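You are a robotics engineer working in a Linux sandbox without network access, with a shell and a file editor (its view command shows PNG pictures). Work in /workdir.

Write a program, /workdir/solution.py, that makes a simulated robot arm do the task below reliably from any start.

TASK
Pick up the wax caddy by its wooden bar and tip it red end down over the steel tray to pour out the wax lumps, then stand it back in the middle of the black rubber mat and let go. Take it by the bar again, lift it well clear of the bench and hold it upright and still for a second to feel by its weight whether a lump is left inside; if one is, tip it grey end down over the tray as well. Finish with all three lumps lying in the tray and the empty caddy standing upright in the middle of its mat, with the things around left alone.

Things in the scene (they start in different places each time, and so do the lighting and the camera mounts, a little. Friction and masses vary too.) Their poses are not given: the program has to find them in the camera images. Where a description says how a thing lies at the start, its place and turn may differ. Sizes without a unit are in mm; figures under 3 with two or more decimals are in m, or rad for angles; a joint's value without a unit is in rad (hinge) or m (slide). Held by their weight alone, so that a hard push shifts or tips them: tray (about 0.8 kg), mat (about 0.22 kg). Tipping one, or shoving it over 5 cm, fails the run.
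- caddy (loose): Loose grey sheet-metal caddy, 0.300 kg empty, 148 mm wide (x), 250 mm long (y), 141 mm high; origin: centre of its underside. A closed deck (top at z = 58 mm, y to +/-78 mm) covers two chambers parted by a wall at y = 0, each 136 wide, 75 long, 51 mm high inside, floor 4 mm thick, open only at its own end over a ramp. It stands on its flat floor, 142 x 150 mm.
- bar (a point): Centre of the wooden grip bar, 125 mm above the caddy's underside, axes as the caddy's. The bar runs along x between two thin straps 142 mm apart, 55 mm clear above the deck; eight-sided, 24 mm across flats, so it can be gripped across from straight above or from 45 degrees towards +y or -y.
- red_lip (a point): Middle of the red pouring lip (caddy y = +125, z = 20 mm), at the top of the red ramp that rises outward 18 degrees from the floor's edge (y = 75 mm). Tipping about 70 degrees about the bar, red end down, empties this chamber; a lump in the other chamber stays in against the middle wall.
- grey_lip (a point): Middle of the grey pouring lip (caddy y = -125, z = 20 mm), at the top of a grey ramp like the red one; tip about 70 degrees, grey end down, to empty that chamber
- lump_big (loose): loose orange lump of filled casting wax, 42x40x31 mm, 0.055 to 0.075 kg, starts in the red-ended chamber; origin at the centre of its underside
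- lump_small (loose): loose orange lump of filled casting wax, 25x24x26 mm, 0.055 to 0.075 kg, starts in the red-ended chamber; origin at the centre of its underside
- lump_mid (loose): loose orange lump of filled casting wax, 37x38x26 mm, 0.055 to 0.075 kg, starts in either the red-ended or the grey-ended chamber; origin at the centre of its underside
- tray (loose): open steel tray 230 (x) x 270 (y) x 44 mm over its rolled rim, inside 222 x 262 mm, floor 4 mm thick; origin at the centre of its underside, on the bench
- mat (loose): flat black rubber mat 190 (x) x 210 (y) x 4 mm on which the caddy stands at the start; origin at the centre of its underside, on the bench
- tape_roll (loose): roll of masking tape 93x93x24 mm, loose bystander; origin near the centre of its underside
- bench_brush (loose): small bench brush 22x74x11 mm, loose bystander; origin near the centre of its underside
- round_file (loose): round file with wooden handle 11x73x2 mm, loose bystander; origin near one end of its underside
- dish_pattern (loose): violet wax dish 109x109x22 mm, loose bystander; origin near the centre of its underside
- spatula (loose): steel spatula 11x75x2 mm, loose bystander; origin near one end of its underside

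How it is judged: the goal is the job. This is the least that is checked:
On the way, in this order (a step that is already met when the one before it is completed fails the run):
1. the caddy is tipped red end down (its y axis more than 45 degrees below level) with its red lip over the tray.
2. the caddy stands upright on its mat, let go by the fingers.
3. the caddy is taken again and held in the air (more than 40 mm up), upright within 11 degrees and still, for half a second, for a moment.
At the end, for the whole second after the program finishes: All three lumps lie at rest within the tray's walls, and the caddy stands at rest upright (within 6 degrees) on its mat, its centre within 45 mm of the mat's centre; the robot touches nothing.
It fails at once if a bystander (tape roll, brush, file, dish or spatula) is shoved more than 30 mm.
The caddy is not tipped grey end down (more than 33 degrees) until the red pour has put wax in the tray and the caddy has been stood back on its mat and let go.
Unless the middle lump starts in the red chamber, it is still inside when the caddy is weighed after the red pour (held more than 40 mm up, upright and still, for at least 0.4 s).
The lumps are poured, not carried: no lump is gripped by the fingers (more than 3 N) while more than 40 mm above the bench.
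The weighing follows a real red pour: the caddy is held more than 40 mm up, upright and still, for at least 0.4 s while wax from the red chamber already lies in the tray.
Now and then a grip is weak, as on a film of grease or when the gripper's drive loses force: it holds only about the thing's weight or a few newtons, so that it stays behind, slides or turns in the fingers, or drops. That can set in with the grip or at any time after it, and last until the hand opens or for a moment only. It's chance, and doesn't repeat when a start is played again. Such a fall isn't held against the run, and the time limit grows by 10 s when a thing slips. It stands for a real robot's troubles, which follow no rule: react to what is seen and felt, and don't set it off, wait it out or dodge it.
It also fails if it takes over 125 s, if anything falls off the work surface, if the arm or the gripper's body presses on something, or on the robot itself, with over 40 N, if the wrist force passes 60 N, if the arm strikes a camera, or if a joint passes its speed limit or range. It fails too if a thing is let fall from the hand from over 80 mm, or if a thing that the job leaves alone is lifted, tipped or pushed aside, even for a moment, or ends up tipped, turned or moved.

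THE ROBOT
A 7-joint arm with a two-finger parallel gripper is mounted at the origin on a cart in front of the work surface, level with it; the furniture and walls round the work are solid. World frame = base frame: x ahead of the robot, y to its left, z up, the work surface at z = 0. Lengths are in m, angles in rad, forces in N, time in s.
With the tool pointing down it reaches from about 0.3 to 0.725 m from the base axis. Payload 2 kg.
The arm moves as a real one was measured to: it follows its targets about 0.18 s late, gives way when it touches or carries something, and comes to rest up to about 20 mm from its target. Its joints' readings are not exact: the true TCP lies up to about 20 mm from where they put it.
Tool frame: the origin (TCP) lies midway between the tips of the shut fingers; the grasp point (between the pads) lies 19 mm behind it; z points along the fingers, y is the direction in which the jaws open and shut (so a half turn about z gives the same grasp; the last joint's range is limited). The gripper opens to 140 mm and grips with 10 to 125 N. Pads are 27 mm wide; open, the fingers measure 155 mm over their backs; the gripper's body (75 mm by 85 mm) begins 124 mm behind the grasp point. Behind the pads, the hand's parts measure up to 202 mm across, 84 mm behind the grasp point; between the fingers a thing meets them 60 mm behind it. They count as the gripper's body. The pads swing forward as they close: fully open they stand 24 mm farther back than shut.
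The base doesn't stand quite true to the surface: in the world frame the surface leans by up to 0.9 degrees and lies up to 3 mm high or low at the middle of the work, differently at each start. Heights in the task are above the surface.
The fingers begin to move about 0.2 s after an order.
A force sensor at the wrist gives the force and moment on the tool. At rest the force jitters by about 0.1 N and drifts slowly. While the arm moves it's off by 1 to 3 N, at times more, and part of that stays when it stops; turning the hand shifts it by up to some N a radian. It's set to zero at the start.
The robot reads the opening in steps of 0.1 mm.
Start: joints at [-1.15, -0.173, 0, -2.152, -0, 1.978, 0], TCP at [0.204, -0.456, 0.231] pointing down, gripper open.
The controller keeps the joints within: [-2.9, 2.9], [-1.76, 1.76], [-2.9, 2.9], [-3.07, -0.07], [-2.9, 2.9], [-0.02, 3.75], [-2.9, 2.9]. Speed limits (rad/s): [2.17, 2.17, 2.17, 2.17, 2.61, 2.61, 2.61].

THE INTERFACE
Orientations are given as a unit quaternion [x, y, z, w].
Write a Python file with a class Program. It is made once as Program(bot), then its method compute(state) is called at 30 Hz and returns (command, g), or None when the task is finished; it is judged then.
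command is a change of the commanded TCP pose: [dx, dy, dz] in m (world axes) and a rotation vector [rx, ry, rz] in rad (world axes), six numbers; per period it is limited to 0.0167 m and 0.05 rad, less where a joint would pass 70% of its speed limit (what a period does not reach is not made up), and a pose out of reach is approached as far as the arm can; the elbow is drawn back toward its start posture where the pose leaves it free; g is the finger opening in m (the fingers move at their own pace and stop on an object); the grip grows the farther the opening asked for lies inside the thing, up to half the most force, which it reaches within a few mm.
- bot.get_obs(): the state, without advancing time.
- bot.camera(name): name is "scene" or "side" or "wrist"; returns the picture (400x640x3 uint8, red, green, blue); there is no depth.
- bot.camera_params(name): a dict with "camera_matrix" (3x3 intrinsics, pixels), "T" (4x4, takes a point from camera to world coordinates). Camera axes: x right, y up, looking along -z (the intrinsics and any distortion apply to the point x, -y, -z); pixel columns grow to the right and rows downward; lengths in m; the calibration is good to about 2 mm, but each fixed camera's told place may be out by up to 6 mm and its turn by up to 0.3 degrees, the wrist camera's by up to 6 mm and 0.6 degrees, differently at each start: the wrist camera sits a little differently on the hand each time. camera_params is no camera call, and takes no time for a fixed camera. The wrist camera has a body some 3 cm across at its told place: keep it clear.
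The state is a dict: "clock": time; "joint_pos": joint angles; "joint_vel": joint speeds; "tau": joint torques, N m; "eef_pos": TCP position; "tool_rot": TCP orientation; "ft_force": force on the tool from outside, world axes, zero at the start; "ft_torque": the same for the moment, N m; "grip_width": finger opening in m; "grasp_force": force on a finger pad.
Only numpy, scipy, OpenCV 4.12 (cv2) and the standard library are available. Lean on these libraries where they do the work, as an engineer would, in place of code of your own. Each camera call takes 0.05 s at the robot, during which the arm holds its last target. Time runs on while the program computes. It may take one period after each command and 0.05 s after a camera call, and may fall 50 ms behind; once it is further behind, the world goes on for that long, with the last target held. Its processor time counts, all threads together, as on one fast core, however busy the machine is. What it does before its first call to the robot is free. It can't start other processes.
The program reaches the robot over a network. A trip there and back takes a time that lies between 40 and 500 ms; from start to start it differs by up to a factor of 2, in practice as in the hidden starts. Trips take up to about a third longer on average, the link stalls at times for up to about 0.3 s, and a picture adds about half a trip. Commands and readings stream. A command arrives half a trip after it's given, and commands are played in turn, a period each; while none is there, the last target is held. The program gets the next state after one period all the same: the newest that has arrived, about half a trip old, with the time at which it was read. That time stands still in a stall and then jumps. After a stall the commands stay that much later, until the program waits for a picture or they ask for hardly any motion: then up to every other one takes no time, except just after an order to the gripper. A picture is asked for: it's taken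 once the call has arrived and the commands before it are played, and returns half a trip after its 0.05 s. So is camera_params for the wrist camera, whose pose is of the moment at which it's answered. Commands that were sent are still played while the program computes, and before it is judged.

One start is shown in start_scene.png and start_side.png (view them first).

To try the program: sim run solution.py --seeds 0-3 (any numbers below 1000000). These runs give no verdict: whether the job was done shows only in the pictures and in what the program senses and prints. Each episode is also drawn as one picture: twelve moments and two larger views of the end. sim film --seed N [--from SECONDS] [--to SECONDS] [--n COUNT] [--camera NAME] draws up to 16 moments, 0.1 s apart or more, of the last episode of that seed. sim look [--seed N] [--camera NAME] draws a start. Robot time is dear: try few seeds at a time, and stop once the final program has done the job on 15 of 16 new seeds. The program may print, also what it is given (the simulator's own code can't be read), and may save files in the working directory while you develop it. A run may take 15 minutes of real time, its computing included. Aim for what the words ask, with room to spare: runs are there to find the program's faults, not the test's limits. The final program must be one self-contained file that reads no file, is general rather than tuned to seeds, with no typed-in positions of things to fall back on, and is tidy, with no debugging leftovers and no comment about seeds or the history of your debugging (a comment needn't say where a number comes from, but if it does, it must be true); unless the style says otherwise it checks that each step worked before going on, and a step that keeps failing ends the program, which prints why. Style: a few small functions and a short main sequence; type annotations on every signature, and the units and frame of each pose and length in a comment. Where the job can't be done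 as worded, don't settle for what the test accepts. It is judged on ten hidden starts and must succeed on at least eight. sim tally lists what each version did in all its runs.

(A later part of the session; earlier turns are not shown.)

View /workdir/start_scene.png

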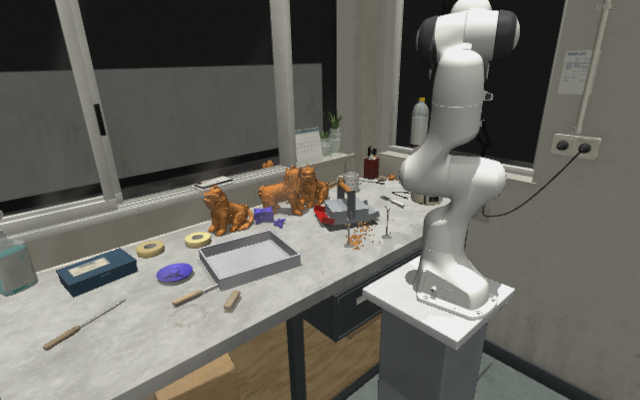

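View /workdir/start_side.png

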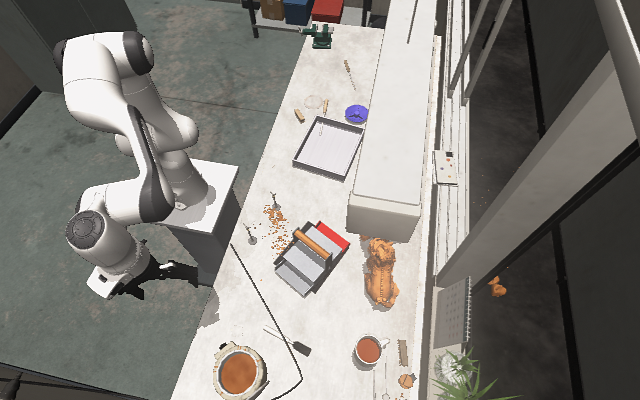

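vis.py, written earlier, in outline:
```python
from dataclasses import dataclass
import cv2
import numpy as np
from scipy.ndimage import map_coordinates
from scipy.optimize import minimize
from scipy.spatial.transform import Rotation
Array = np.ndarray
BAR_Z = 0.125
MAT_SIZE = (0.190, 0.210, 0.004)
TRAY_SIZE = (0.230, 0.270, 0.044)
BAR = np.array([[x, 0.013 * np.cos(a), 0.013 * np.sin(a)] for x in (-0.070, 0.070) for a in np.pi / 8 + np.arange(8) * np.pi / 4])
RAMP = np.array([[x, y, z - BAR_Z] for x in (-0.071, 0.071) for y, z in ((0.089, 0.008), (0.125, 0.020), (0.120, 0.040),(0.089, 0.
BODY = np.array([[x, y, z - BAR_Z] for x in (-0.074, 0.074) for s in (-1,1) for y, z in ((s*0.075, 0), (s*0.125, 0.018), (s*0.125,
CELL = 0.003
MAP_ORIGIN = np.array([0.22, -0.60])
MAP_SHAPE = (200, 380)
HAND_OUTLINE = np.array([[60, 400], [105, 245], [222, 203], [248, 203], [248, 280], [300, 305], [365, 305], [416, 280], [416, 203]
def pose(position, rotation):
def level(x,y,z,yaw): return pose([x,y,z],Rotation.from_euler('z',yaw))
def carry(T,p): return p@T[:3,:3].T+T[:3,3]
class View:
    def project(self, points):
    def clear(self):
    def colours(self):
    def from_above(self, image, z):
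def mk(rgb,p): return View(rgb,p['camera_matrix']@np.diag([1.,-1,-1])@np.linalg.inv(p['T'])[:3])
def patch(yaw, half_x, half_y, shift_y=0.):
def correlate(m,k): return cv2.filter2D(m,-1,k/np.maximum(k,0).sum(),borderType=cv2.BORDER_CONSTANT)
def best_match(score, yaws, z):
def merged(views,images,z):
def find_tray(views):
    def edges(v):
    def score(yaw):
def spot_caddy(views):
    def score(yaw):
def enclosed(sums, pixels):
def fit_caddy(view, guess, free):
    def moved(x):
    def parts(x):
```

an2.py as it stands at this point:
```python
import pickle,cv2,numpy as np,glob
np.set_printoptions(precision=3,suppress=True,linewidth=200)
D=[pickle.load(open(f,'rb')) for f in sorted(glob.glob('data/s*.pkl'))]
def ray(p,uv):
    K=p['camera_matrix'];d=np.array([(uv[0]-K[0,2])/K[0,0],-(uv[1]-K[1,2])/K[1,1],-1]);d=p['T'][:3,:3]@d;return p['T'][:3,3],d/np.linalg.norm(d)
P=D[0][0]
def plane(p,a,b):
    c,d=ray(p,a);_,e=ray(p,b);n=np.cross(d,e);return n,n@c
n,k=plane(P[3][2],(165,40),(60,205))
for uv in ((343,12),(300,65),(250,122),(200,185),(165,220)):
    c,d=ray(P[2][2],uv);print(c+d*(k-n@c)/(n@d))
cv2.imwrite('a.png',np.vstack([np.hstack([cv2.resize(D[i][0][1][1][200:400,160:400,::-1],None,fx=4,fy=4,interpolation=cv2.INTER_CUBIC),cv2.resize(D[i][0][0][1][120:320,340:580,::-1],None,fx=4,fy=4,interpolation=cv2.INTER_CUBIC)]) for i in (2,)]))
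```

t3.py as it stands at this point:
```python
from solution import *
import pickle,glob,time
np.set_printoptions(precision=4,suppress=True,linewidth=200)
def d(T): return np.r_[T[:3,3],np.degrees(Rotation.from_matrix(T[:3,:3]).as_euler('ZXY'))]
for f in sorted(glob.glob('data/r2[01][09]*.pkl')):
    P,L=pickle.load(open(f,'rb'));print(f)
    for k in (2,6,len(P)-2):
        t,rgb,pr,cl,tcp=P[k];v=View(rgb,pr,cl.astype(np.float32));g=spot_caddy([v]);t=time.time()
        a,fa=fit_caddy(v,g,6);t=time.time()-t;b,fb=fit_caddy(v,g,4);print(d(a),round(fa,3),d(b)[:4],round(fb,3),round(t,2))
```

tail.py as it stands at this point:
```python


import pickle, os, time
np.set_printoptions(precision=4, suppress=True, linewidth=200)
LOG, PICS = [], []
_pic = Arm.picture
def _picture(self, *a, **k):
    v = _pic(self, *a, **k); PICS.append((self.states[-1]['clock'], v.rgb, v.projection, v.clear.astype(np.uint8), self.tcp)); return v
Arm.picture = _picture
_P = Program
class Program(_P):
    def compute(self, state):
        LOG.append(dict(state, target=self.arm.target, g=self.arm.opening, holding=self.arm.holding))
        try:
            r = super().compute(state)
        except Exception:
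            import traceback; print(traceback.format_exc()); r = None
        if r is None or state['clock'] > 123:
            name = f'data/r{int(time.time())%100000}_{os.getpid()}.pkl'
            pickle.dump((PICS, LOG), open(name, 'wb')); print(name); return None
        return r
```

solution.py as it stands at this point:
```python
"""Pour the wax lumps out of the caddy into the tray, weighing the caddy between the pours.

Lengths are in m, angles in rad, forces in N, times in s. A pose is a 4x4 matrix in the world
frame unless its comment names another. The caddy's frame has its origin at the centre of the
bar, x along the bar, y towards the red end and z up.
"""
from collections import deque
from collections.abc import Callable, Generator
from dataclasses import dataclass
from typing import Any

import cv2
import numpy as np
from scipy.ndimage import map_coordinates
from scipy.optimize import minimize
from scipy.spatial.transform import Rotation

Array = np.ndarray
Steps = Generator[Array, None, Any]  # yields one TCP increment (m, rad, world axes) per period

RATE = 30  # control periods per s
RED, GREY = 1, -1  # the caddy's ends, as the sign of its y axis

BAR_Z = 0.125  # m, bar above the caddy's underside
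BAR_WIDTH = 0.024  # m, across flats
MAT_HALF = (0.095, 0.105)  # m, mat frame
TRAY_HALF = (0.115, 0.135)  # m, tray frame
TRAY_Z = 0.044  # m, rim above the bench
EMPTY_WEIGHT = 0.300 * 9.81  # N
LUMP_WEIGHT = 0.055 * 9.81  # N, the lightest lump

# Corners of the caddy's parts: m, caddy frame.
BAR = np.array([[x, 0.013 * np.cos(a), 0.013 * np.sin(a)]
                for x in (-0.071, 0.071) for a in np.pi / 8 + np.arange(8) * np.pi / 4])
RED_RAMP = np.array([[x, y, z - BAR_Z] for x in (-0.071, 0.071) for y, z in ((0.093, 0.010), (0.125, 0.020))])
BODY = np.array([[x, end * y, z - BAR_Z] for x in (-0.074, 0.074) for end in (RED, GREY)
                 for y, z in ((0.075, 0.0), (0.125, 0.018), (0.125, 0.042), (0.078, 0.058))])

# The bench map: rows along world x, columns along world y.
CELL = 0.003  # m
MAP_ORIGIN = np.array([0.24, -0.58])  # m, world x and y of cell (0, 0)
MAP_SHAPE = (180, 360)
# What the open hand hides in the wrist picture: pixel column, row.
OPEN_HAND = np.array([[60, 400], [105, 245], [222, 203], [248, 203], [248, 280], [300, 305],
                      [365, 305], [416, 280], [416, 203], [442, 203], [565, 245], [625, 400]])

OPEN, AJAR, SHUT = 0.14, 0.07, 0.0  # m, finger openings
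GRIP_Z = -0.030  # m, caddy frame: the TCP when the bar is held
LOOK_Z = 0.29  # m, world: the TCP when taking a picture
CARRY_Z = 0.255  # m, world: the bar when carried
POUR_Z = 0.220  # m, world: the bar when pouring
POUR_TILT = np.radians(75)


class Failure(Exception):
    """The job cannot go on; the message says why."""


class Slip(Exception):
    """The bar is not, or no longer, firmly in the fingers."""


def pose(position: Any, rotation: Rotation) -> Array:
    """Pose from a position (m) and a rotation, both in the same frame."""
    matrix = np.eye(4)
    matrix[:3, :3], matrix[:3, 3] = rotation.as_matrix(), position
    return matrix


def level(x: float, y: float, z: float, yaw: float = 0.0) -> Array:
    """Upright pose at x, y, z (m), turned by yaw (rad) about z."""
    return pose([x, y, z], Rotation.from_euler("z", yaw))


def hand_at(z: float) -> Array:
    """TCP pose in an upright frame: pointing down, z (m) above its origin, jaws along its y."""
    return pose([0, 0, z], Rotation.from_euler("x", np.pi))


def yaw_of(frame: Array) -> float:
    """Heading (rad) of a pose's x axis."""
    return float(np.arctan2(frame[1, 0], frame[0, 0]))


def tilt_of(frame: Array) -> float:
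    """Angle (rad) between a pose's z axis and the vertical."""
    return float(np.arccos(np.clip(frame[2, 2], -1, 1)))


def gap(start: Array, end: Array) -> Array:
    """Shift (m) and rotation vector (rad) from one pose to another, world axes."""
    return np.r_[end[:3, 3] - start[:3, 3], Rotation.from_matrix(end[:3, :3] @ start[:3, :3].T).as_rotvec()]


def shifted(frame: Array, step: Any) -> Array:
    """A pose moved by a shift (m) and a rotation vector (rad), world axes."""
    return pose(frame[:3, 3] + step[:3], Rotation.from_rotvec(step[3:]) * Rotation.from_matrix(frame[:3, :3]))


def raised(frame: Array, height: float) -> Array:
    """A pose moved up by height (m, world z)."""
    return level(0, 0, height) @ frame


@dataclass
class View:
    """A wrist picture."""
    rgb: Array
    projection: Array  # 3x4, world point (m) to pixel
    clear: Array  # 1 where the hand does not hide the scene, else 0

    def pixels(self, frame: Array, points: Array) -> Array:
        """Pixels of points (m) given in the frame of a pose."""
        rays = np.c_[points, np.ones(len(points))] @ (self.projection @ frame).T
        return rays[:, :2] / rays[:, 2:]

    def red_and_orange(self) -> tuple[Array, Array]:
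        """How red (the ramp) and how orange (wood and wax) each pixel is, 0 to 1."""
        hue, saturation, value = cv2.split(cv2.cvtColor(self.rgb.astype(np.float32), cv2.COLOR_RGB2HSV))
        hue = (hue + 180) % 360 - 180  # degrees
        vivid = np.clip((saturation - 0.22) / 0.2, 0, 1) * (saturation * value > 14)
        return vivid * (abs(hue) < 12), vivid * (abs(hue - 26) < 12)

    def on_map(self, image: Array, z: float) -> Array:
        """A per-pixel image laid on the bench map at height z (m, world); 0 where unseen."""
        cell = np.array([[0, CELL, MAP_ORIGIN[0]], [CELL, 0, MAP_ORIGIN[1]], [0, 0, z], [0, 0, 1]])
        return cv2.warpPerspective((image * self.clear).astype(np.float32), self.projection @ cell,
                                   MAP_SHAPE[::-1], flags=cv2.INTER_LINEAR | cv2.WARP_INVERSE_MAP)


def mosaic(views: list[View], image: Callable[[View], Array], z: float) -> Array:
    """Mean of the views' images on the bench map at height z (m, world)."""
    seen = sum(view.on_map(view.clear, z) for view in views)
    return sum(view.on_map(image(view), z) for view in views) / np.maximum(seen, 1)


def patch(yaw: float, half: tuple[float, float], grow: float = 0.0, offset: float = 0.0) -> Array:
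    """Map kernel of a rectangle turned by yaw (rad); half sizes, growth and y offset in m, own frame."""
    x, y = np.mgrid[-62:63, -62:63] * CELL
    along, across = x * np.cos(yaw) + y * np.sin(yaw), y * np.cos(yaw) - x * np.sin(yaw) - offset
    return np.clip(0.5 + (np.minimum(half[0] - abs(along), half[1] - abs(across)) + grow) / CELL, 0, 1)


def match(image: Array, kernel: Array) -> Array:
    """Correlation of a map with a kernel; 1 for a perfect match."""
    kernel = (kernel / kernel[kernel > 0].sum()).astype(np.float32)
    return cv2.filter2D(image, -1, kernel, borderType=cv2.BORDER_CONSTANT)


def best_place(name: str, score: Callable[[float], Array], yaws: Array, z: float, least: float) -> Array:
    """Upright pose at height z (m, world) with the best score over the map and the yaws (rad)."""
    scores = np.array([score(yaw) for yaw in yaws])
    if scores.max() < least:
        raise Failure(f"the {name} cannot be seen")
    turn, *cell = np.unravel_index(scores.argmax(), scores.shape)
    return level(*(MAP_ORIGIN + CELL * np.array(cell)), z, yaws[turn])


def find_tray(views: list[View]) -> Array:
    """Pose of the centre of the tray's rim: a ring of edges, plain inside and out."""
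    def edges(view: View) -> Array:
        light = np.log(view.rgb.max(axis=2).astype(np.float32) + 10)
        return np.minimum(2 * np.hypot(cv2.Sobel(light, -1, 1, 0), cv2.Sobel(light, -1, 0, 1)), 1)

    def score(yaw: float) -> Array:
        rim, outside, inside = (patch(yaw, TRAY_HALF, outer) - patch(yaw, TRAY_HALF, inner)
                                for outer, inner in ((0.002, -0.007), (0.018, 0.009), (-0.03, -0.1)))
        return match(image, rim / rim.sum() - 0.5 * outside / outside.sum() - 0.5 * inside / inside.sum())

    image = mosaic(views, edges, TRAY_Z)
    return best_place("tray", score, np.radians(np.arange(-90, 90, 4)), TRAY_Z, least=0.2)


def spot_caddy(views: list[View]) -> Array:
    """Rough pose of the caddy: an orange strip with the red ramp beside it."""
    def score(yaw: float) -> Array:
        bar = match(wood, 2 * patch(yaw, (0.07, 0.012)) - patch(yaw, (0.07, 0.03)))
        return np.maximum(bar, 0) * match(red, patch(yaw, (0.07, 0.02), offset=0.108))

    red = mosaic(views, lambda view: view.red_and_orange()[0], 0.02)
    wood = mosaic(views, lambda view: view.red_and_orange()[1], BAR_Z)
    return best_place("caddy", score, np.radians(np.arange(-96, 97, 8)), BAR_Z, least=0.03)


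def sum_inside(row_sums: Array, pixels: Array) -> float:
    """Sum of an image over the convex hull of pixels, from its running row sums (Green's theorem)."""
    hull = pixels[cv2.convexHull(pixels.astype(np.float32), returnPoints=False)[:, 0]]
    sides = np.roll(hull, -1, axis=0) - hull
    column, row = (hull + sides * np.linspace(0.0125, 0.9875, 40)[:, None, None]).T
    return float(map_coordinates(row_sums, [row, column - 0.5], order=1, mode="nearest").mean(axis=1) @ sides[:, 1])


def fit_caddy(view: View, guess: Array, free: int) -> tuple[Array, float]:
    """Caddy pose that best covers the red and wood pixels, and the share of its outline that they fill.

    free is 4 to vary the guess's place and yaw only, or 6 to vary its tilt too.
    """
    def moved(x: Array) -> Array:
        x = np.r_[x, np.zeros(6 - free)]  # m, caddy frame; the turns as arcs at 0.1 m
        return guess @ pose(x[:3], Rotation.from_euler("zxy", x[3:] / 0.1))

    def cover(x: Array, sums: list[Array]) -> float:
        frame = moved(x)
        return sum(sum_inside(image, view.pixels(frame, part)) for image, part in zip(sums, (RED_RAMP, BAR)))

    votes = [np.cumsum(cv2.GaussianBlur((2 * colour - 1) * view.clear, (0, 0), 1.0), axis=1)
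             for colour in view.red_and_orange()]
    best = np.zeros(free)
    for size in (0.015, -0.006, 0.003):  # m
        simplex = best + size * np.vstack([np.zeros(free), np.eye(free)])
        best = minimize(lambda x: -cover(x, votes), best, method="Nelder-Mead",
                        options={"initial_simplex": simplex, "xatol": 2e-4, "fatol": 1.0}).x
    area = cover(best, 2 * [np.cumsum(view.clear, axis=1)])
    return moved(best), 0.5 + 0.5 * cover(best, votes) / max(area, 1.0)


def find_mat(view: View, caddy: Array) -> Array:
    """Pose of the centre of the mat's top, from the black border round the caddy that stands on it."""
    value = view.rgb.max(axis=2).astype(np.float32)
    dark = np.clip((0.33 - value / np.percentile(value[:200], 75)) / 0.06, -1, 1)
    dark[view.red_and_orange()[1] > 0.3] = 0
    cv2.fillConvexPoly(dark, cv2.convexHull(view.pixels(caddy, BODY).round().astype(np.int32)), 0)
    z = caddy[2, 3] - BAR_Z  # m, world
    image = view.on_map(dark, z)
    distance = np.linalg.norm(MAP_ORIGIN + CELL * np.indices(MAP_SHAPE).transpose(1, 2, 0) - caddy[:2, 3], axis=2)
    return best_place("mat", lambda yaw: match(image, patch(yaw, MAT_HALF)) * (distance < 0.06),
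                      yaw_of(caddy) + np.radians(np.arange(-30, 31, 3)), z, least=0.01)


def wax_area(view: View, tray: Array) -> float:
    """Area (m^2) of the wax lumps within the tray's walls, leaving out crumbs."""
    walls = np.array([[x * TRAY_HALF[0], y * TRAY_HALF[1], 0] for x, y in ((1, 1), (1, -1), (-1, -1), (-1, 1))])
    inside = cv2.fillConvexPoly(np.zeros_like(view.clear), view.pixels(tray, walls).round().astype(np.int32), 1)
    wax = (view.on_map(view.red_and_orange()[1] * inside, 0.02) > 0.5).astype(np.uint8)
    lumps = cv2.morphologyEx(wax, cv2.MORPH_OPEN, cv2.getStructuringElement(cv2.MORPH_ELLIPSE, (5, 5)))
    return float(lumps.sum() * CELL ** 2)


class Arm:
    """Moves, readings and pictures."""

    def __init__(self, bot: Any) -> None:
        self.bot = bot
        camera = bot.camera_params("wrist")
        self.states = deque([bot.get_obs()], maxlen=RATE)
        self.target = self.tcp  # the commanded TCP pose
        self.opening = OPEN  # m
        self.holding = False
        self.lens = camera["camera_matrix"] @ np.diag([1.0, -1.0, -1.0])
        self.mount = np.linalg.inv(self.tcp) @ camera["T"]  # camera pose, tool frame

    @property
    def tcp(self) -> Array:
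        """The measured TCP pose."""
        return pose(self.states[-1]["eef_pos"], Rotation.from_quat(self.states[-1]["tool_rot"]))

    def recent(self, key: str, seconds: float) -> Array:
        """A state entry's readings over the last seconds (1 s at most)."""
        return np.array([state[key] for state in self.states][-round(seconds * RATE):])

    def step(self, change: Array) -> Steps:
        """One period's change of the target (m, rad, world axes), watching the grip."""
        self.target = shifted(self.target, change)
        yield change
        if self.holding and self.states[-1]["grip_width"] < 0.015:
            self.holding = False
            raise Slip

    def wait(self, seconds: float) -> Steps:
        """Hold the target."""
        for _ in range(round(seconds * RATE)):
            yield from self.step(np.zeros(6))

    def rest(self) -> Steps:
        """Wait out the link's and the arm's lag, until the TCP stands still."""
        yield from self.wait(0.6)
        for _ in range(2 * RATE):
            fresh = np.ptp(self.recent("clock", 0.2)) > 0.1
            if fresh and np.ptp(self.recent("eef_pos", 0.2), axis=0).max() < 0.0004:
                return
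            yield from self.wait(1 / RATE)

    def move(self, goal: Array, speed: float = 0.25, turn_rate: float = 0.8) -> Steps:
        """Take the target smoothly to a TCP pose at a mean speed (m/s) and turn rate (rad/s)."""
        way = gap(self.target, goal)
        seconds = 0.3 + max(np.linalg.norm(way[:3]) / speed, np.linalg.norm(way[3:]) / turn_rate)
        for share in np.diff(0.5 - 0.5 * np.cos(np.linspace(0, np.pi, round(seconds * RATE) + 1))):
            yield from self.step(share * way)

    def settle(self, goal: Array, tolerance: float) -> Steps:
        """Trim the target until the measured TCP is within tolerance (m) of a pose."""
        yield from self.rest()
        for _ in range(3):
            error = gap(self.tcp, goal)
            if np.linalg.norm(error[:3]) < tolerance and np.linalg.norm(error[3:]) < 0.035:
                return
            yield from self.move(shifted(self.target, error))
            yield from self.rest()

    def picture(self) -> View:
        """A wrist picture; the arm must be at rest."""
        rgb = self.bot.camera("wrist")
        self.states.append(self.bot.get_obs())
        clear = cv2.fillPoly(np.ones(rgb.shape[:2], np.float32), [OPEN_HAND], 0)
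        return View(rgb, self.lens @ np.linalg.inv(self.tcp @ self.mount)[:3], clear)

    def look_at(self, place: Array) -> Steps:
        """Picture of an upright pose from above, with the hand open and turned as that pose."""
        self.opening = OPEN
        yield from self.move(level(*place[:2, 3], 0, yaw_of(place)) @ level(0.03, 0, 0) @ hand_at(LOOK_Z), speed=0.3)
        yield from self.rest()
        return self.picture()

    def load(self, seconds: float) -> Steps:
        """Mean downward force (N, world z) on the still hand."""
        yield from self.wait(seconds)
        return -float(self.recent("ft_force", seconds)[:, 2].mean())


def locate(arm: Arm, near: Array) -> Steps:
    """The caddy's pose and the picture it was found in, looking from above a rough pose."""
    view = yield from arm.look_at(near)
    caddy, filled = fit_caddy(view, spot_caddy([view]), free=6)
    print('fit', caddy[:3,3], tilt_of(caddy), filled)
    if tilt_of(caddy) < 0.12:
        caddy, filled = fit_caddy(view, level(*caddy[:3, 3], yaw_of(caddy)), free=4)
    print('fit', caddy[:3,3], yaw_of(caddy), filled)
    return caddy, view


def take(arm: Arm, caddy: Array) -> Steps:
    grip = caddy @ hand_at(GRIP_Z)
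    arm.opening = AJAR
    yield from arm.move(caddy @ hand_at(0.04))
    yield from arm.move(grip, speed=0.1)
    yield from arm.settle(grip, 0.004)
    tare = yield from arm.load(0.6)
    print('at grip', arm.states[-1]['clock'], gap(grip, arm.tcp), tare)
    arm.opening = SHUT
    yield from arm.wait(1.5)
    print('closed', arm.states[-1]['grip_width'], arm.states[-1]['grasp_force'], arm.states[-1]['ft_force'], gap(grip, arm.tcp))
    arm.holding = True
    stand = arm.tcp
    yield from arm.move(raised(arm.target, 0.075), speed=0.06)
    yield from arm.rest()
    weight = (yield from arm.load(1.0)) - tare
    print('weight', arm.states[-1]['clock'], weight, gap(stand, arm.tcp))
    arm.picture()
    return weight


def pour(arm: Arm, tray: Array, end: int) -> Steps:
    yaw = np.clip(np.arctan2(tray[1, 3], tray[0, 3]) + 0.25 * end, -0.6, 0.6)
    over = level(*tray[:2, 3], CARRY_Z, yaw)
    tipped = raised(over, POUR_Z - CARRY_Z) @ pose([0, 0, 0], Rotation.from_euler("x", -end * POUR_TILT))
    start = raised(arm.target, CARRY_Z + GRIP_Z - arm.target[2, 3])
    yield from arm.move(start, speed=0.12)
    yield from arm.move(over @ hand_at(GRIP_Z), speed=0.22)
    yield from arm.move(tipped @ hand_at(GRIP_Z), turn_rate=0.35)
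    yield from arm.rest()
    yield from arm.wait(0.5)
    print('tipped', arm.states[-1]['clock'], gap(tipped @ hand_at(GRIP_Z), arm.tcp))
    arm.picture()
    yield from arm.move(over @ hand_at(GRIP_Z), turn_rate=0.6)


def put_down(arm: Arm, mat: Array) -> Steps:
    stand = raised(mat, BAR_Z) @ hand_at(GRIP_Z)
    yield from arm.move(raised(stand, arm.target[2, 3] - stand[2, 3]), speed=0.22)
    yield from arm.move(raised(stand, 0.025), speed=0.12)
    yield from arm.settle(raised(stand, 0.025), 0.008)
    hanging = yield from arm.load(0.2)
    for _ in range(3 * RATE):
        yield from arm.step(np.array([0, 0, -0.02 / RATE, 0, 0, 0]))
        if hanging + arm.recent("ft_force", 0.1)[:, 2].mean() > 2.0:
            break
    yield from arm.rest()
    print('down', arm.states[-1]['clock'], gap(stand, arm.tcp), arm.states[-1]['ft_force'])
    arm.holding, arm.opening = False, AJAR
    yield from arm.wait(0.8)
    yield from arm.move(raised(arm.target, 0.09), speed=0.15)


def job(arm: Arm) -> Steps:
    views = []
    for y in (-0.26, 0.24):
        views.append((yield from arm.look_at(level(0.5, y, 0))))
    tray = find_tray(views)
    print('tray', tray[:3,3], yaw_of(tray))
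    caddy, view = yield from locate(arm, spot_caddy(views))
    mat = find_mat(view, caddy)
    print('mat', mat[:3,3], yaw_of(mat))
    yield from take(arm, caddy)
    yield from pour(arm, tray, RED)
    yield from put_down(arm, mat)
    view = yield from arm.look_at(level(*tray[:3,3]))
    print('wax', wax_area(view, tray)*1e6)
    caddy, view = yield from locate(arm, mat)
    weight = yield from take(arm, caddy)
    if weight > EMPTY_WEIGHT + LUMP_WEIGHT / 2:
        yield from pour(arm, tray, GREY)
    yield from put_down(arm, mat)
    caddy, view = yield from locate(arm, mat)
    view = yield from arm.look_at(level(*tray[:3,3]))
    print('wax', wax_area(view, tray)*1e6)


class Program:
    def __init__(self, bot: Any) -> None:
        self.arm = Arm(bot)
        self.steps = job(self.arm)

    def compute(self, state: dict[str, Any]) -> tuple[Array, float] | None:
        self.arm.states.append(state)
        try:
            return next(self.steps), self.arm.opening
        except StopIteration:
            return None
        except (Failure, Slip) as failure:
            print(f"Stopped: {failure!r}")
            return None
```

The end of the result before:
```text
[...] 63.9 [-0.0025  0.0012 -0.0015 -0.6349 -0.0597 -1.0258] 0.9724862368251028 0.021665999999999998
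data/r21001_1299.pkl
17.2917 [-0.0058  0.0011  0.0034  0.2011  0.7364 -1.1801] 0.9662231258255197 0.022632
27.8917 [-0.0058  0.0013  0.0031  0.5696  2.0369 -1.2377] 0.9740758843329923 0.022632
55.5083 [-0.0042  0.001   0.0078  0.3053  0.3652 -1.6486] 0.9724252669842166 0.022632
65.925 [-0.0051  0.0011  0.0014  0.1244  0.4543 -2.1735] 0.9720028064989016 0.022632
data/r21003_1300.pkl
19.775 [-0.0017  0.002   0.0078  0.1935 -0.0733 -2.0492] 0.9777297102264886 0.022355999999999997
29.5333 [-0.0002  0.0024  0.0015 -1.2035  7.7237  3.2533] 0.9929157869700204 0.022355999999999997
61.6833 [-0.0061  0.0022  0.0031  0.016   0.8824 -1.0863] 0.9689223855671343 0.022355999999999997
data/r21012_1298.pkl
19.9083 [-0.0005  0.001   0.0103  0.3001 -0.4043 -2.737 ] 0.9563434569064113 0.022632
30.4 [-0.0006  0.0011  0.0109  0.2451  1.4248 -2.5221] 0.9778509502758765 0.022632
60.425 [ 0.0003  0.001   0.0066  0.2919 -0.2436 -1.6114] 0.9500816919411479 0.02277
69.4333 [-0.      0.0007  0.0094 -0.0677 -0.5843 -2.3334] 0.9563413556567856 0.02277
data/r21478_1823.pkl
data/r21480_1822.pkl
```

```bash
cd /workdir; cp solution.py v1.py; python3 - <<'E'
s=open('solution.py').read()
head=s[:s.index('def wax_area')]
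head=head.replace("from scipy.spatial.transform import Rotation","from scipy.spatial import ConvexHull\nfrom scipy.spatial.transform import Rotation")
head=head.replace("BAR_WIDTH = 0.024  # m, across flats\n","")
a=head.index("# The bench map");b=head.index("class Failure")
head=head[:a]+'''BODY_FACES = ConvexHull(BODY).equations  # outward normal and offset (m), caddy frame

# Fixed furnishings to keep the caddy clear of: points (m, world) along line segments.
FURNISHINGS = np.vstack([np.linspace(start, end, 30) for start, end in (
    ((0.29, -0.25, 0.142), (0.56, -0.53, 0.04)),  # the cable strung over the bench
    ((0.322, -0.168, 0.0), (0.322, -0.168, 0.12)),  # the two wire stands
    ((0.376, -0.016, 0.0), (0.376, -0.016, 0.12)),
    ((0.71, -0.09, 0.04), (0.67, -0.09, 0.20)),  # the lion figures
    ((0.71, -0.30, 0.12), (0.68, -0.09, 0.16)),
    ((0.70, 0.08, 0.15), (0.70, 0.30, 0.15)))])

# The bench map: rows along world x, columns along world y.
CELL = 0.003  # m
MAP_ORIGIN = np.array([0.24, -0.58])  # m, world x and y of cell (0, 0)
MAP_SHAPE = (180, 360)
SURVEY = ((0.47, -0.26), (0.47, 0.24))  # m, world x and y: two looks that cover the map

# What the hand hides in the wrist picture: pixel column, row.
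OPEN_HAND = np.array([[60, 400], [105, 245], [222, 203], [248, 203], [248, 280], [300, 305],
                      [365, 305], [416, 280], [416, 203], [442, 203], [565, 245], [625, 400]])
SHUT_HAND = np.array([[60, 400], [240, 235], [290, 228], [298, 195], [370, 195], [378, 228], [430, 235], [620, 400]])

OPEN, AJAR, SHUT = 0.14, 0.07, 0.0  # m, finger openings
FIRM = 40.0  # N, least pad force of a sound grip
CLEAR = 0.02  # m, room wanted between the caddy and the furnishings
SAG = 0.011  # m, world z: how far the arm gives under the caddy
WEIGH_LIFT = 0.08  # m, world z: the caddy above its standing place when weighed
CARRY_Z = 0.275  # m, world: the bar when carried
POUR_Z = 0.228  # m, world: the bar when pouring
LEAN, POUR_TILT = np.radians(28), np.radians(76)  # rad: the caddy before the lumps slide, and at the end
TRIES = 4


'''+head[b:]
a=head.index("def hand_at");b=head.index("def yaw_of")
head=head[:a]+'''def rolled(frame: Array, angle: float) -> Array:
    """A pose turned by angle (rad) about its own x axis."""
    return frame @ pose([0, 0, 0], Rotation.from_euler("x", angle))


'''+head[b:]
head=head.replace('''@dataclass
class View''','''# TCP poses in the frame of the caddy, or of whatever is looked at (m, rad).
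GRIP = rolled(level(0, 0, -0.032), np.pi)
HOVER = rolled(level(0, 0, 0.04), np.pi)
LOOK = pose([0.06, 0, 0.155], Rotation.from_euler("xy", [np.pi, -0.15]))


@dataclass
class View''')
head=head.replace("match(red, patch(yaw, (0.07, 0.02), offset=0.108))","match(red, patch(yaw, (0.07, 0.045), offset=0.108))").replace("BAR_Z, least=0.03)","BAR_Z, least=0.01)")
a=head.index("def find_tray");b=head.index("def spot_caddy")
head=head[:a]+'''def find_tray(views: list[View]) -> Array:
    """Pose of the centre of the tray's rim: rings of edges at rim and floor height, plain in and around."""
    def edges(view: View) -> Array:
        light = np.log(view.rgb.max(axis=2).astype(np.float32) + 10)
        return np.minimum(2 * np.hypot(cv2.Sobel(light, -1, 1, 0), cv2.Sobel(light, -1, 0, 1)), 1)

    def ring(yaw: float, outer: float, inner: float) -> Array:
        band = patch(yaw, TRAY_HALF, outer) - patch(yaw, TRAY_HALF, inner)  # m beyond the rim
        return band / band.sum()

    def score(yaw: float) -> Array:
        return (match(rim, ring(yaw, 0.002, -0.006) - 0.7 * ring(yaw, 0.016, 0.006))
                + 0.5 * match(floor, ring(yaw, 0.0, -0.008) - ring(yaw, -0.015, -0.1)))

    rim, floor = mosaic(views, edges, TRAY_Z), mosaic(views, edges, 0.004)
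    return best_place("tray", score, np.radians(np.arange(-60, 61, 3)), TRAY_Z, least=0.3)


'''+head[b:]
body='''def count_lumps(view: View, tray: Array) -> int:
    """Number of lumps within the tray's walls: wax patches thicker than a crumb, the thickest first."""
    walls = np.array([[x * TRAY_HALF[0], y * TRAY_HALF[1], 0] for x, y in ((1, 1), (1, -1), (-1, -1), (-1, 1))])
    outline = view.pixels(tray, walls).astype(np.float32)
    pixel = np.sqrt(4 * np.prod(TRAY_HALF) / cv2.contourArea(outline))  # m
    inside = cv2.fillConvexPoly(np.zeros(view.clear.shape, np.uint8), outline.round().astype(np.int32), 1)
    wax = inside * (view.red_and_orange()[1] > 0.5)
    for count in range(3):
        _, radius, _, centre = cv2.minMaxLoc(cv2.distanceTransform(wax, cv2.DIST_L2, cv2.DIST_MASK_PRECISE))
        print('  lump', radius*pixel) #DBG
        if radius * pixel < 0.008:
            return count
        cv2.circle(wax, centre, round(1.25 * radius), 0, cv2.FILLED)
    return 3


def clearance(path: list[Array], shifts: Array) -> Array:
    """Least distance (m) from the furnishings to the caddy along a path of poses, for each world shift (m) of it."""
    distances = [((FURNISHINGS - caddy[:3, 3] - shifts[:, None]) @ caddy[:3, :3] @ BODY_FACES[:, :3].T
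                  + BODY_FACES[:, 3]).max(axis=2).min(axis=1) for caddy in path]
    return np.min(distances, axis=0)


def grid(reach: float) -> Array:
    """Level shifts (m, world) of up to reach (m) each way."""
    return np.array([[x, y, 0] for x in np.linspace(-reach, reach, 11) for y in np.linspace(-reach, reach, 11)])


def plan_lift(caddy: Array) -> Array:
    """Upright caddy pose just off a standing pose, from which the way straight up is free."""
    low = level(*caddy[:2, 3], caddy[2, 3] + 0.02, yaw_of(caddy))
    shifts = grid(0.05)
    room = clearance([raised(low, height) for height in np.linspace(0, 0.12, 7)], shifts)
    best = np.argmax(np.minimum(room, CLEAR) - 0.2 * np.linalg.norm(shifts, axis=1))
    print('  lift', shifts[best], room[best]) #DBG
    return level(*shifts[best]) @ low


def plan_pour(tray: Array, end: int) -> list[Array]:
    """Caddy poses over the tray (upright, leaning, tipped) that land the lumps well inside and touch nothing."""
    landing = np.array([[x, end * y, 0] for x in (-0.06, 0.06) for y in (-0.03, 0.07)])  # m, caddy frame
    easy_yaw = np.clip(np.arctan2(tray[1, 3], tray[0, 3]) + 0.25 * end, -0.55, 0.55)  # rad, keeps the wrist in reach
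    shifts, plans = grid(0.06), []
    for turn in np.linspace(-0.45, 0.45, 7):
        over = level(*tray[:2, 3], CARRY_Z, easy_yaw + turn)
        path = [rolled(raised(over, (POUR_Z - CARRY_Z) * min(tilt / LEAN, 1)), -end * tilt)
                for tilt in np.r_[0, LEAN / 2, np.linspace(LEAN, POUR_TILT, 6)]]
        margin = (TRAY_HALF - abs((landing @ over[:3, :3].T + shifts[:, None]) @ tray[:3, :2])).min(axis=(1, 2))
        room = clearance(path, shifts)
        score = 3 * np.minimum(room, CLEAR) + margin - 0.03 * abs(turn) - 0.1 * np.linalg.norm(shifts, axis=1)
        shift = level(*shifts[score.argmax()])
        plans.append((score.max(), [shift @ path[0], shift @ path[2], shift @ path[-1]]))
        plans[-1] += ((turn, shifts[score.argmax()], room[score.argmax()], margin[score.argmax()]),) #DBG
    print('  pour', max(plans, key=lambda plan: plan[0])[2]) #DBG
    return max(plans, key=lambda plan: plan[0])[1]


class Arm:
    """Moves, readings and pictures."""

    def __init__(self, bot: Any) -> None:
        self.bot = bot
        camera = bot.camera_params("wrist")
        self.states = deque([bot.get_obs()], maxlen=RATE)
        self.lens = camera["camera_matrix"] @ np.diag([1.0, -1.0, -1.0])
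        self.mount = np.linalg.inv(self.tcp) @ camera["T"]  # camera pose, tool frame
        self.target = self.tcp  # the commanded TCP pose
        self.opening = OPEN  # m, commanded
        self.grip = GRIP  # TCP pose, frame of the held caddy
        self.watch: Callable[[], bool] | None = None  # tells whether the grip still holds

    @property
    def tcp(self) -> Array:
        """The measured TCP pose."""
        return pose(self.states[-1]["eef_pos"], Rotation.from_quat(self.states[-1]["tool_rot"]))

    def recent(self, key: str, seconds: float) -> Array:
        """A state entry's readings over the last seconds (1 s at most)."""
        return np.array([state[key] for state in self.states][-round(seconds * RATE):])

    def has_bar(self) -> bool:
        """Whether the fingers have stopped on something as thick as the bar."""
        return 0.015 < self.states[-1]["grip_width"] < 0.032

    def step(self, change: Array) -> Steps:
        """One period's change of the target (m, rad, world axes), watching the grip and the wrist force."""
        self.target = shifted(self.target, change)
        yield change
        if np.linalg.norm(self.recent("ft_force", 0.2).mean(axis=0)) > 30:
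            raise Failure("the hand is pressing on something")
        if self.watch and not self.watch():
            raise Slip("the grip gave way")

    def wait(self, seconds: float) -> Steps:
        """Hold the target."""
        for _ in range(round(seconds * RATE)):
            yield from self.step(np.zeros(6))

    def rest(self) -> Steps:
        """Wait out the link's and the arm's lag, until the TCP stands still."""
        yield from self.wait(0.6)
        for _ in range(RATE):
            fresh = np.ptp(self.recent("clock", 0.2)) > 0.1
            if fresh and np.ptp(self.recent("eef_pos", 0.2), axis=0).max() < 0.0005:
                return
            yield from self.wait(1 / RATE)

    def move(self, goal: Array, speed: float = 0.25, turn_rate: float = 0.7, bow: float = 0.0) -> Steps:
        """Take the target smoothly to a TCP pose at a mean speed (m/s) and turn rate (rad/s).

        bow (m, world x) bends the middle of the path.
        """
        way = gap(self.target, goal)
        seconds = 0.3 + max(np.linalg.norm(way[:3]) / speed, np.linalg.norm(way[3:]) / turn_rate)
        share = 0.5 - 0.5 * np.cos(np.linspace(0, np.pi, round(seconds * RATE) + 1))
        path = np.outer(share, way) + np.outer(np.sin(np.pi * share), [bow, 0, 0, 0, 0, 0])
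        for change in np.diff(path, axis=0):
            yield from self.step(change)

    def bring(self, caddy: Array, speed: float = 0.12, turn_rate: float = 0.6, bow: float = 0.0) -> Steps:
        """Move the held caddy to a pose; the rest as for move."""
        yield from self.move(raised(caddy, SAG) @ self.grip, speed, turn_rate, bow)

    def settle(self, goal: Array, tolerance: float) -> Steps:
        """Trim the target until the measured TCP is within tolerance (m) of a pose."""
        yield from self.rest()
        for _ in range(2):
            error = gap(self.tcp, goal)
            if np.linalg.norm(error[:3]) < tolerance and np.linalg.norm(error[3:]) < 0.04:
                return
            yield from self.move(shifted(self.target, error))
            yield from self.rest()
        if np.linalg.norm(gap(self.tcp, goal)[:3]) > 0.02:
            raise Failure("the hand cannot get to its place")

    def picture(self) -> View:
        """A wrist picture; the arm must be at rest."""
        rgb = self.bot.camera("wrist")
        self.states.append(self.bot.get_obs())
        clear = cv2.fillPoly(np.ones(rgb.shape[:2], np.float32), [OPEN_HAND if self.opening else SHUT_HAND], 0)
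        return View(rgb, self.lens @ np.linalg.inv(self.tcp @ self.mount)[:3], clear)

    def look_at(self, place: Array) -> Steps:
        """Picture of a pose at the bar's height from above it, with the hand open."""
        self.opening = OPEN
        yield from self.move(place @ LOOK, speed=0.3)
        yield from self.rest()
        return self.picture()

    def load(self, tcp: Array) -> Steps:
        """Downward force (N, world z, not tared) on the hand at a TCP pose, by the wrist sensor and by the elbow.

        Both readings depend on the last motion, so the pose is always reached by the same slow descent.
        """
        yield from self.move(raised(tcp, 0.025), speed=0.12)
        yield from self.wait(0.2)
        yield from self.move(tcp, speed=0.03)
        yield from self.rest()
        yield from self.wait(1.0)
        shoulder = self.states[-1]["joint_pos"][1]  # rad
        lever = np.hypot(*self.tcp[:2, 3]) - 0.316 * np.sin(shoulder) - 0.0825 * np.cos(shoulder)  # m, level, elbow to TCP
        print('  load', self.states[-1]['clock'], self.tcp[:3,3], lever) #DBG
        return np.array([-self.recent("ft_force", 1.0)[:, 2].mean(), self.recent("tau", 1.0)[:, 3].mean(), lever])


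@dataclass
class Bench:
    """Where the things were last seen: world poses."""
    tray: Array
    caddy: Array
    mat: Array


def locate(arm: Arm, guess: Array) -> Steps:
    """The caddy's pose and the picture it was found in, looking until it lies squarely in view."""
    for _ in range(TRIES):
        view = yield from arm.look_at(guess)
        rough = spot_caddy([view])
        caddy, filled = fit_caddy(view, rough, free=6)
        if filled < 0.92:
            caddy, filled = max((fit_caddy(view, rolled(rough, roll), free=6) for roll in (-0.4, 0, 0.4)),
                                key=lambda fit: fit[1])
        print('  fit6', arm.states[-1]['clock'], caddy[:3,3], tilt_of(caddy), filled) #DBG
        if tilt_of(caddy) < 0.11:
            caddy, filled = fit_caddy(view, level(*caddy[:3, 3], yaw_of(caddy)), free=4)
        print('  fit', caddy[:3,3], yaw_of(caddy), filled) #DBG
        error = gap(guess, caddy)
        if filled > 0.85 and np.linalg.norm(error[:2]) < 0.03 and np.linalg.norm(error[3:]) < 0.25:
            return caddy, view
        guess = caddy if filled > 0.7 and tilt_of(caddy) < 0.8 else rough
    raise Failure("the caddy cannot be made out well enough to take it")


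def see_grip(arm: Arm) -> Array:
    """TCP pose in the caddy's frame, seen in a picture of the held caddy; the bar sits on one of its flats."""
    view = arm.picture()
    seated = arm.tcp @ np.linalg.inv(GRIP)
    red = cv2.countNonZero((view.red_and_orange()[0] * view.clear > 0.5).astype(np.uint8))  # pixels
    if red < 300:  # turned red end down, so that the deck hides the ramp
        return np.linalg.inv(rolled(seated, -np.pi / 4)) @ arm.tcp
    caddy, filled = fit_caddy(view, seated, free=6)
    if filled < 0.9:
        caddy, filled = max((caddy, filled), fit_caddy(view, rolled(seated, np.pi / 4), free=6), key=lambda fit: fit[1])
    print('  grip', arm.states[-1]['clock'], red, gap(np.eye(4), np.linalg.inv(seated) @ caddy), filled) #DBG
    return np.linalg.inv(caddy) @ arm.tcp


def check_grip(arm: Arm) -> None:
    """Raise Slip if the caddy is seen to have slid or turned in the fingers."""
    error = gap(GRIP, see_grip(arm))
    if error[2] > 0.018 or np.linalg.norm(error[3:]) > 0.25:
        raise Slip("the caddy has moved in the fingers")


def take(arm: Arm, caddy: Array, weigh: bool) -> Steps:
    """Grip the bar of the caddy at a pose and lift it clear; its weight (N) if asked for."""
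    low = plan_lift(caddy)
    clear = level(*low[:2, 3], caddy[2, 3] + WEIGH_LIFT, yaw_of(low))
    arm.opening, arm.grip = AJAR, GRIP
    tare = (yield from arm.load(clear @ GRIP)) if weigh else None
    yield from arm.move(caddy @ HOVER)
    yield from arm.move(caddy @ GRIP, speed=0.1)
    yield from arm.settle(caddy @ GRIP, 0.004)
    arm.opening = SHUT
    yield from arm.wait(1.2)
    for _ in range(RATE):
        if arm.recent("grasp_force", 0.2).min() < FIRM:
            yield from arm.wait(1 / RATE)
    width = arm.states[-1]["grip_width"]  # m
    print('  closed', arm.states[-1]['clock'], width, arm.states[-1]['grasp_force'], arm.states[-1]['ft_force']) #DBG
    if not arm.has_bar() or arm.states[-1]["grasp_force"] < FIRM:
        arm.opening = AJAR
        raise Slip("the fingers did not close firmly on the bar")
    arm.watch = lambda: abs(arm.states[-1]["grip_width"] - width) < 0.0008 and arm.states[-1]["grasp_force"] > FIRM
    yield from arm.move(raised(arm.target, 0.02 + SAG), speed=0.06)
    if np.linalg.norm(gap(caddy, low)[:2]) > 0.005:
        yield from arm.bring(level(*low[:3, 3]) @ pose([0, 0, 0], Rotation.from_matrix(caddy[:3, :3])))
    if weigh:
        loaded = yield from arm.load(raised(clear, 0.008) @ GRIP)
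    else:
        yield from arm.bring(clear)
        yield from arm.rest()
    check_grip(arm)
    if weigh:
        print('  weight', loaded[0]-tare[0], (loaded[1]-tare[1])/loaded[2]) #DBG
        return loaded[0] - tare[0]


def carry(arm: Arm, caddy: Array) -> Steps:
    """Take the held caddy up to carrying height and across to above a pose, swinging in past the figures."""
    here = arm.target @ np.linalg.inv(arm.grip)
    yield from arm.bring(level(*here[:2, 3], CARRY_Z, yaw_of(here)))
    bow = min(0.0, 0.50 - (here[0, 3] + caddy[0, 3]) / 2)  # m, world x
    yield from arm.bring(level(*caddy[:2, 3], CARRY_Z, yaw_of(caddy)), speed=0.22, bow=bow)


def pour(arm: Arm, tray: Array, end: int) -> Steps:
    """Tip the held caddy over the tray with one end down, and right it again."""
    over, leaning, tipped = plan_pour(tray, end)
    yield from carry(arm, over)
    yield from arm.bring(leaning)
    yield from arm.bring(tipped, turn_rate=0.35)
    yield from arm.wait(0.8)
    check_grip(arm)
    yield from arm.bring(leaning)
    yield from arm.bring(over)


def put_down(arm: Arm, mat: Array) -> Steps:
    """Stand the held caddy in the middle of the mat, lowering it until the mat takes its weight."""
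    stand = raised(mat, BAR_Z)
    low = plan_lift(stand)
    if np.linalg.norm(gap(arm.target, low)[:2]) > 0.07:
        yield from carry(arm, low)
    yield from arm.bring(low)
    yield from arm.bring(raised(stand, 0.02))
    yield from arm.settle(raised(stand, 0.02) @ arm.grip, 0.01)
    for _ in range(3 * RATE):
        if arm.recent("ft_force", 0.1)[:, 2].mean() > -1.0:
            yield from arm.rest()
            if arm.recent("ft_force", 0.2)[:, 2].mean() > -1.0:
                print('  down', arm.states[-1]['clock'], gap(stand @ arm.grip, arm.tcp), arm.states[-1]['ft_force']) #DBG
                return
        yield from arm.step(np.array([0, 0, -0.02 / RATE, 0, 0, 0]))
    raise Failure("the mat does not take the caddy's weight")


def let_go(arm: Arm) -> Steps:
    """Open the fingers and draw them back off the bar; where the bar was, as an upright pose."""
    arm.watch, arm.opening = None, AJAR
    bar = arm.tcp @ np.linalg.inv(GRIP)
    yield from arm.wait(0.6)
    yield from arm.move(arm.target @ level(0, 0, -0.08), speed=0.15)
    return level(*bar[:2, 3], BAR_Z, yaw_of(bar))


def rescue(arm: Arm, mat: Array) -> Steps:
    """After a slip: if the caddy still hangs in the fingers, right it as it now sits and stand it on the mat."""
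    arm.watch = arm.has_bar
    try:
        yield from arm.wait(0.3)
        if arm.opening == SHUT:
            arm.grip = see_grip(arm)
            yield from put_down(arm, mat)
    except Slip:
        print("The caddy has left the fingers.")


def errand(arm: Arm, bench: Bench, ends: tuple[int, ...], weigh: bool) -> Steps:
    """Take the caddy, pour from the given ends (unless it is weighed and found empty) and stand it back.

    A slip leads to a fresh grip for what is left to do. Returns whether anything was poured.
    """
    todo, poured = list(ends), False
    for _ in range(TRIES):
        try:
            weight = yield from take(arm, bench.caddy, weigh and bool(todo))
            if weight is not None:
                print(f"The caddy weighs {weight:.2f} N; empty it is {EMPTY_WEIGHT:.2f} N.")
                if weight < EMPTY_WEIGHT + LUMP_WEIGHT / 2:
                    todo.clear()
            while todo:
                poured = True
                yield from pour(arm, bench.tray, todo[0])
                todo.pop(0)
            yield from put_down(arm, bench.mat)
        except Slip as slip:
            print(f"Slip: {slip}.")
            print('  at', arm.states[-1]['clock'], arm.states[-1]['grip_width'], arm.states[-1]['grasp_force']) #DBG
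            yield from rescue(arm, bench.mat)
        bench.caddy, _ = yield from locate(arm, (yield from let_go(arm)))
        offset = np.linalg.norm(gap(bench.mat, bench.caddy)[:2])  # m
        if not todo and offset < 0.025 and tilt_of(bench.caddy) < 0.05:
            return poured
    raise Failure("the caddy keeps slipping or will not stand on its mat")


def survey(arm: Arm) -> Steps:
    """Find the tray, the caddy and its mat."""
    views = []
    for x, y in SURVEY:
        views.append((yield from arm.look_at(level(x, y, BAR_Z + 0.02))))
    tray = find_tray(views)
    caddy, view = yield from locate(arm, spot_caddy(views))
    print('  tray', tray[:3,3], yaw_of(tray), 'mat', find_mat(view, caddy)[:3,3]) #DBG
    return Bench(tray, caddy, find_mat(view, caddy))


def lumps_in_tray(arm: Arm, bench: Bench) -> Steps:
    """Look into the tray, note where it now lies, and count the lumps."""
    view = yield from arm.look_at(level(*bench.tray[:2, 3], BAR_Z + 0.02))
    bench.tray = find_tray([view])
    print('  tray', bench.tray[:3,3], yaw_of(bench.tray)) #DBG
    return count_lumps(view, bench.tray)


def job(arm: Arm) -> Steps:
    """The main sequence."""
    bench = yield from survey(arm)
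    for _ in range(2):
        yield from errand(arm, bench, (RED,), weigh=False)
        lumps = yield from lumps_in_tray(arm, bench)
        if lumps >= 2:
            break
    else:
        raise Failure("the red pour does not leave its lumps in the tray")
    if (yield from errand(arm, bench, (GREY,), weigh=True)):
        lumps = yield from lumps_in_tray(arm, bench)
    if lumps < 3:
        yield from errand(arm, bench, (GREY, RED), weigh=True)
        lumps = yield from lumps_in_tray(arm, bench)
    if lumps < 3:
        raise Failure(f"only {lumps} lumps can be seen in the tray")
    print("Done: three lumps lie in the tray and the caddy stands on its mat.")


class Program:
    """Runs the job, one period per call."""

    def __init__(self, bot: Any) -> None:
        self.arm = Arm(bot)
        self.steps = job(self.arm)

    def compute(self, state: dict[str, Any]) -> tuple[Array, float] | None:
        """The next TCP increment (m, rad, world axes) and finger opening (m), or None at the end."""
        self.arm.states.append(state)
        try:
            return next(self.steps), self.arm.opening
        except StopIteration:
            return None
        except Failure as failure:
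            print(f"Stopped: {failure}.")
            return None
'''
open('work.py','w').write(head+body)
E
sed -i 's/holding=self.arm.holding/holding=self.arm.opening==0/; s/> 123/> 150/' tail.py
cat > dev.sh <<'E'
grep -v '#DBG' work.py > solution.py; cat work.py tail.py > dev.py; sim run dev.py --seeds $1
E
cat > t4.py <<'E'
from work import *
import pickle,glob,time
from vis import mk
np.set_printoptions(precision=3,suppress=True,linewidth=200)
for xy in ((.48,-.328),(.45,-.33),(.44,-.28),(.53,-.33),(.56,-.2),(.45,-.2),(.42,.2),(.42,.14),(.57,.2)):
    for e in (1,-1):
        t=time.time();print(xy,e,end='');plan_pour(level(*xy,.044,-.15),e)
print(time.time()-t)
for xy in ((.48,-.32),(.45,-.3),(.58,-.22),(.5,.1)):
    for y in (-.6,0,.6): print(xy,y,end='');plan_lift(level(*xy,.129,y))
for f in sorted(glob.glob('data/s*.pkl')):
    P,L=pickle.load(open(f,'rb'));V=[mk(P[k][1],P[k][2]) for k in (2,4)];V=[View(v.rgb,v.P,v.clear()) for v in V]
    t=time.time();T=find_tray(V);print(T[:3,3],np.degrees(yaw_of(T)),time.time()-t,spot_caddy(V)[:3,3],count_lumps(V[int(T[1,3]>0)],T))
for f in sorted(glob.glob('data/r2[01][09]*.pkl')):
    P,L=pickle.load(open(f,'rb'));print(f)
    for k in (5,-1):
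        t,rgb,pr,cl,tcp=P[k];v=View(rgb,pr,cl.astype(np.float32));T=find_tray([v]);print(T[:3,3],count_lumps(v,T))
E
python3 t4.py
```

```text
(0.48, -0.328) 1  pour (np.float64(-5.551115123125783e-17), array([0.036, 0.036, 0.   ]), np.float64(0.01848692664508647), np.float64(0.012104212657359031))
(0.48, -0.328) -1  pour (np.float64(-5.551115123125783e-17), array([0.024, 0.048, 0.   ]), np.float64(0.02024940388337093), np.float64(0.0314963145788351))
(0.45, -0.33) 1  pour (np.float64(-5.551115123125783e-17), array([0.06 , 0.048, 0.   ]), np.float64(0.019606261988273407), np.float64(-0.011681114494587017))
(0.45, -0.33) -1  pour (np.float64(-0.30000000000000004), array([0.036, 0.048, 0.   ]), np.float64(0.025110091343793606), np.float64(0.020560888637224273))
(0.44, -0.28) 1  pour (np.float64(0.14999999999999997), array([0.048, 0.036, 0.   ]), np.float64(0.02289537379498635), np.float64(0.0117561662292308))
(0.44, -0.28) -1  pour (np.float64(-5.551115123125783e-17), array([0.024, 0.048, 0.   ]), np.float64(0.021089387880883242), np.float64(0.0314963145788351))
(0.53, -0.33) 1  pour (np.float64(0.14999999999999997), array([0.012, 0.012, 0.   ]), np.float64(0.020493248805179276), np.float64(0.04444633072757338))
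(0.53, -0.33) -1  pour (np.float64(-5.551115123125783e-17), array([0.012, 0.024, 0.   ]), np.float64(0.027587140753455974), np.float64(0.03977505233470123))
(0.56, -0.2) 1  pour (np.float64(-5.551115123125783e-17), array([0., 0., 0.]), np.float64(0.02530652127528879), np.float64(0.0511111951410958))
(0.56, -0.2) -1  pour (np.float64(0.45), array([0., 0., 0.]), np.float64(0.024468782349431714), np.float64(0.051576442527354535))
(0.45, -0.2) 1  pour (np.float64(-5.551115123125783e-17), array([0., 0., 0.]), np.float64(0.02107545171719627), np.float64(0.053734331053906306))
(0.45, -0.2) -1  pour (np.float64(0.3), array([0., 0., 0.]), np.float64(0.023017242965716278), np.float64(0.048311410918040476))
(0.42, 0.2) 1  pour (np.float64(-5.551115123125783e-17), array([0.012, 0.   , 0.   ]), np.float64(0.08664181468435471), np.float64(0.035879483591524805))
(0.42, 0.2) -1  pour (np.float64(-0.30000000000000004), array([0., 0., 0.]), np.float64(0.09443413786851787), np.float64(0.05195085995095791))
(0.42, 0.14) 1  pour (np.float64(-5.551115123125783e-17), array([0.012, 0.   , 0.   ]), np.float64(0.055280580948515165), np.float64(0.035879483591524805))
(0.42, 0.14) -1  pour (np.float64(-0.15000000000000002), array([0., 0., 0.]), np.float64(0.05666622519300141), np.float64(0.050136147554936394))
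(0.57, 0.2) 1  pour (np.float64(-0.45), array([ 0.   , -0.024,  0.   ]), np.float64(0.045766533488047836), np.float64(0.04313349272891108))
(0.57, 0.2) -1  pour (np.float64(-0.15000000000000002), array([0.   , 0.012, 0.   ]), np.float64(0.05024554123598943), np.float64(0.05081571432868795))
0.20916438102722168
(0.48, -0.32) -0.6  lift [0.05 0.05 0.  ] 0.018413155082906363
(0.48, -0.32) 0  lift [0.05 0.05 0.  ] 0.017034482758620656
(0.48, -0.32) 0.6  lift [0.02 0.02 0.  ] 0.01974226442938154
(0.45, -0.3) -0.6  lift [0.05 0.05 0.  ] 0.012557110120073017
(0.45, -0.3) 0  lift [0.05 0.05 0.  ] 0.010172413793103463
(0.45, -0.3) 0.6  lift [0.02 0.03 0.  ] 0.020851225146011648
(0.58, -0.22) -0.6  lift [-0.05  0.    0.  ] 0.020880092789656857
(0.58, -0.22) 0  lift [-0.01  0.    0.  ] 0.026000000000000092
(0.58, -0.22) 0.6  lift [-0.03 -0.01  0.  ] 0.021763720108781123
(0.5, 0.1) -0.6  lift [0. 0. 0.] 0.040754598030507044
(0.5, 0.1) 0  lift [0. 0. 0.] 0.05
(0.5, 0.1) 0.6  lift [0. 0. 0.] 0.07977427351403489
  lump 0.0033492344654717193
[ 0.525 -0.244  0.044] -12.0 0.3979194164276123 [0.531 0.107 0.125] 0
  lump 0.0
[0.423 0.218 0.044] -9.0 0.36867332458496094 [ 0.567 -0.229  0.125] 0
  lump 0.003241338159688552
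[ 0.48  -0.325  0.044] -12.0 0.3749511241912842 [0.501 0.296 0.125] 0
  lump 0.003793521286230419
[ 0.543 -0.244  0.044] -9.0 0.38135814666748047 [0.507 0.284 0.125] 0
  lump 0.0037699424763629357
[ 0.534 -0.331  0.044] 6.000000000000001 0.3957059383392334 [0.462 0.26  0.125] 0
  lump 0.0
[0.558 0.188 0.044] 0.0 0.3841092586517334 [ 0.51  -0.196  0.125] 0
data/r20977_1302.pkl
  lump 0.01765914780730378
  lump 0.009209884447428684
  lump 0.0035318296367763363
[ 0.528 -0.241  0.044] 2
  lump 0.01737500270092388
  lump 0.015556721114521577
  lump 0.00921025467040131
[ 0.528 -0.241  0.044] 3
data/r21001_1299.pkl
  lump 0.01766897965312481
  lump 0.008939875047991964
  lump 0.004469937523995982
[ 0.546 -0.241  0.044] 2
  lump 0.01710156568883705
  lump 0.014316929113078943
  lump 0.008514162213089429
[ 0.546 -0.241  0.044] 3
data/r21003_1300.pkl
  lump 0.019035353164264707
  lump 0.014862076960884023
  lump 0.008911678144414681
[ 0.48  -0.334  0.044] 3
  lump 0.01897897626724954
  lump 0.0149523695589095
  lump 0.008915870789674188
[ 0.48  -0.331  0.044] 3
data/r21012_1298.pkl
  lump 0.017503906328712456
  lump 0.014350334712505741
  lump 0.008080565559609133
[0.423 0.221 0.044] 3
  lump 0.017438940691289484
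  lump 0.014599369568094663
  lump 0.008061152903782745
[0.423 0.221 0.044] 3
```

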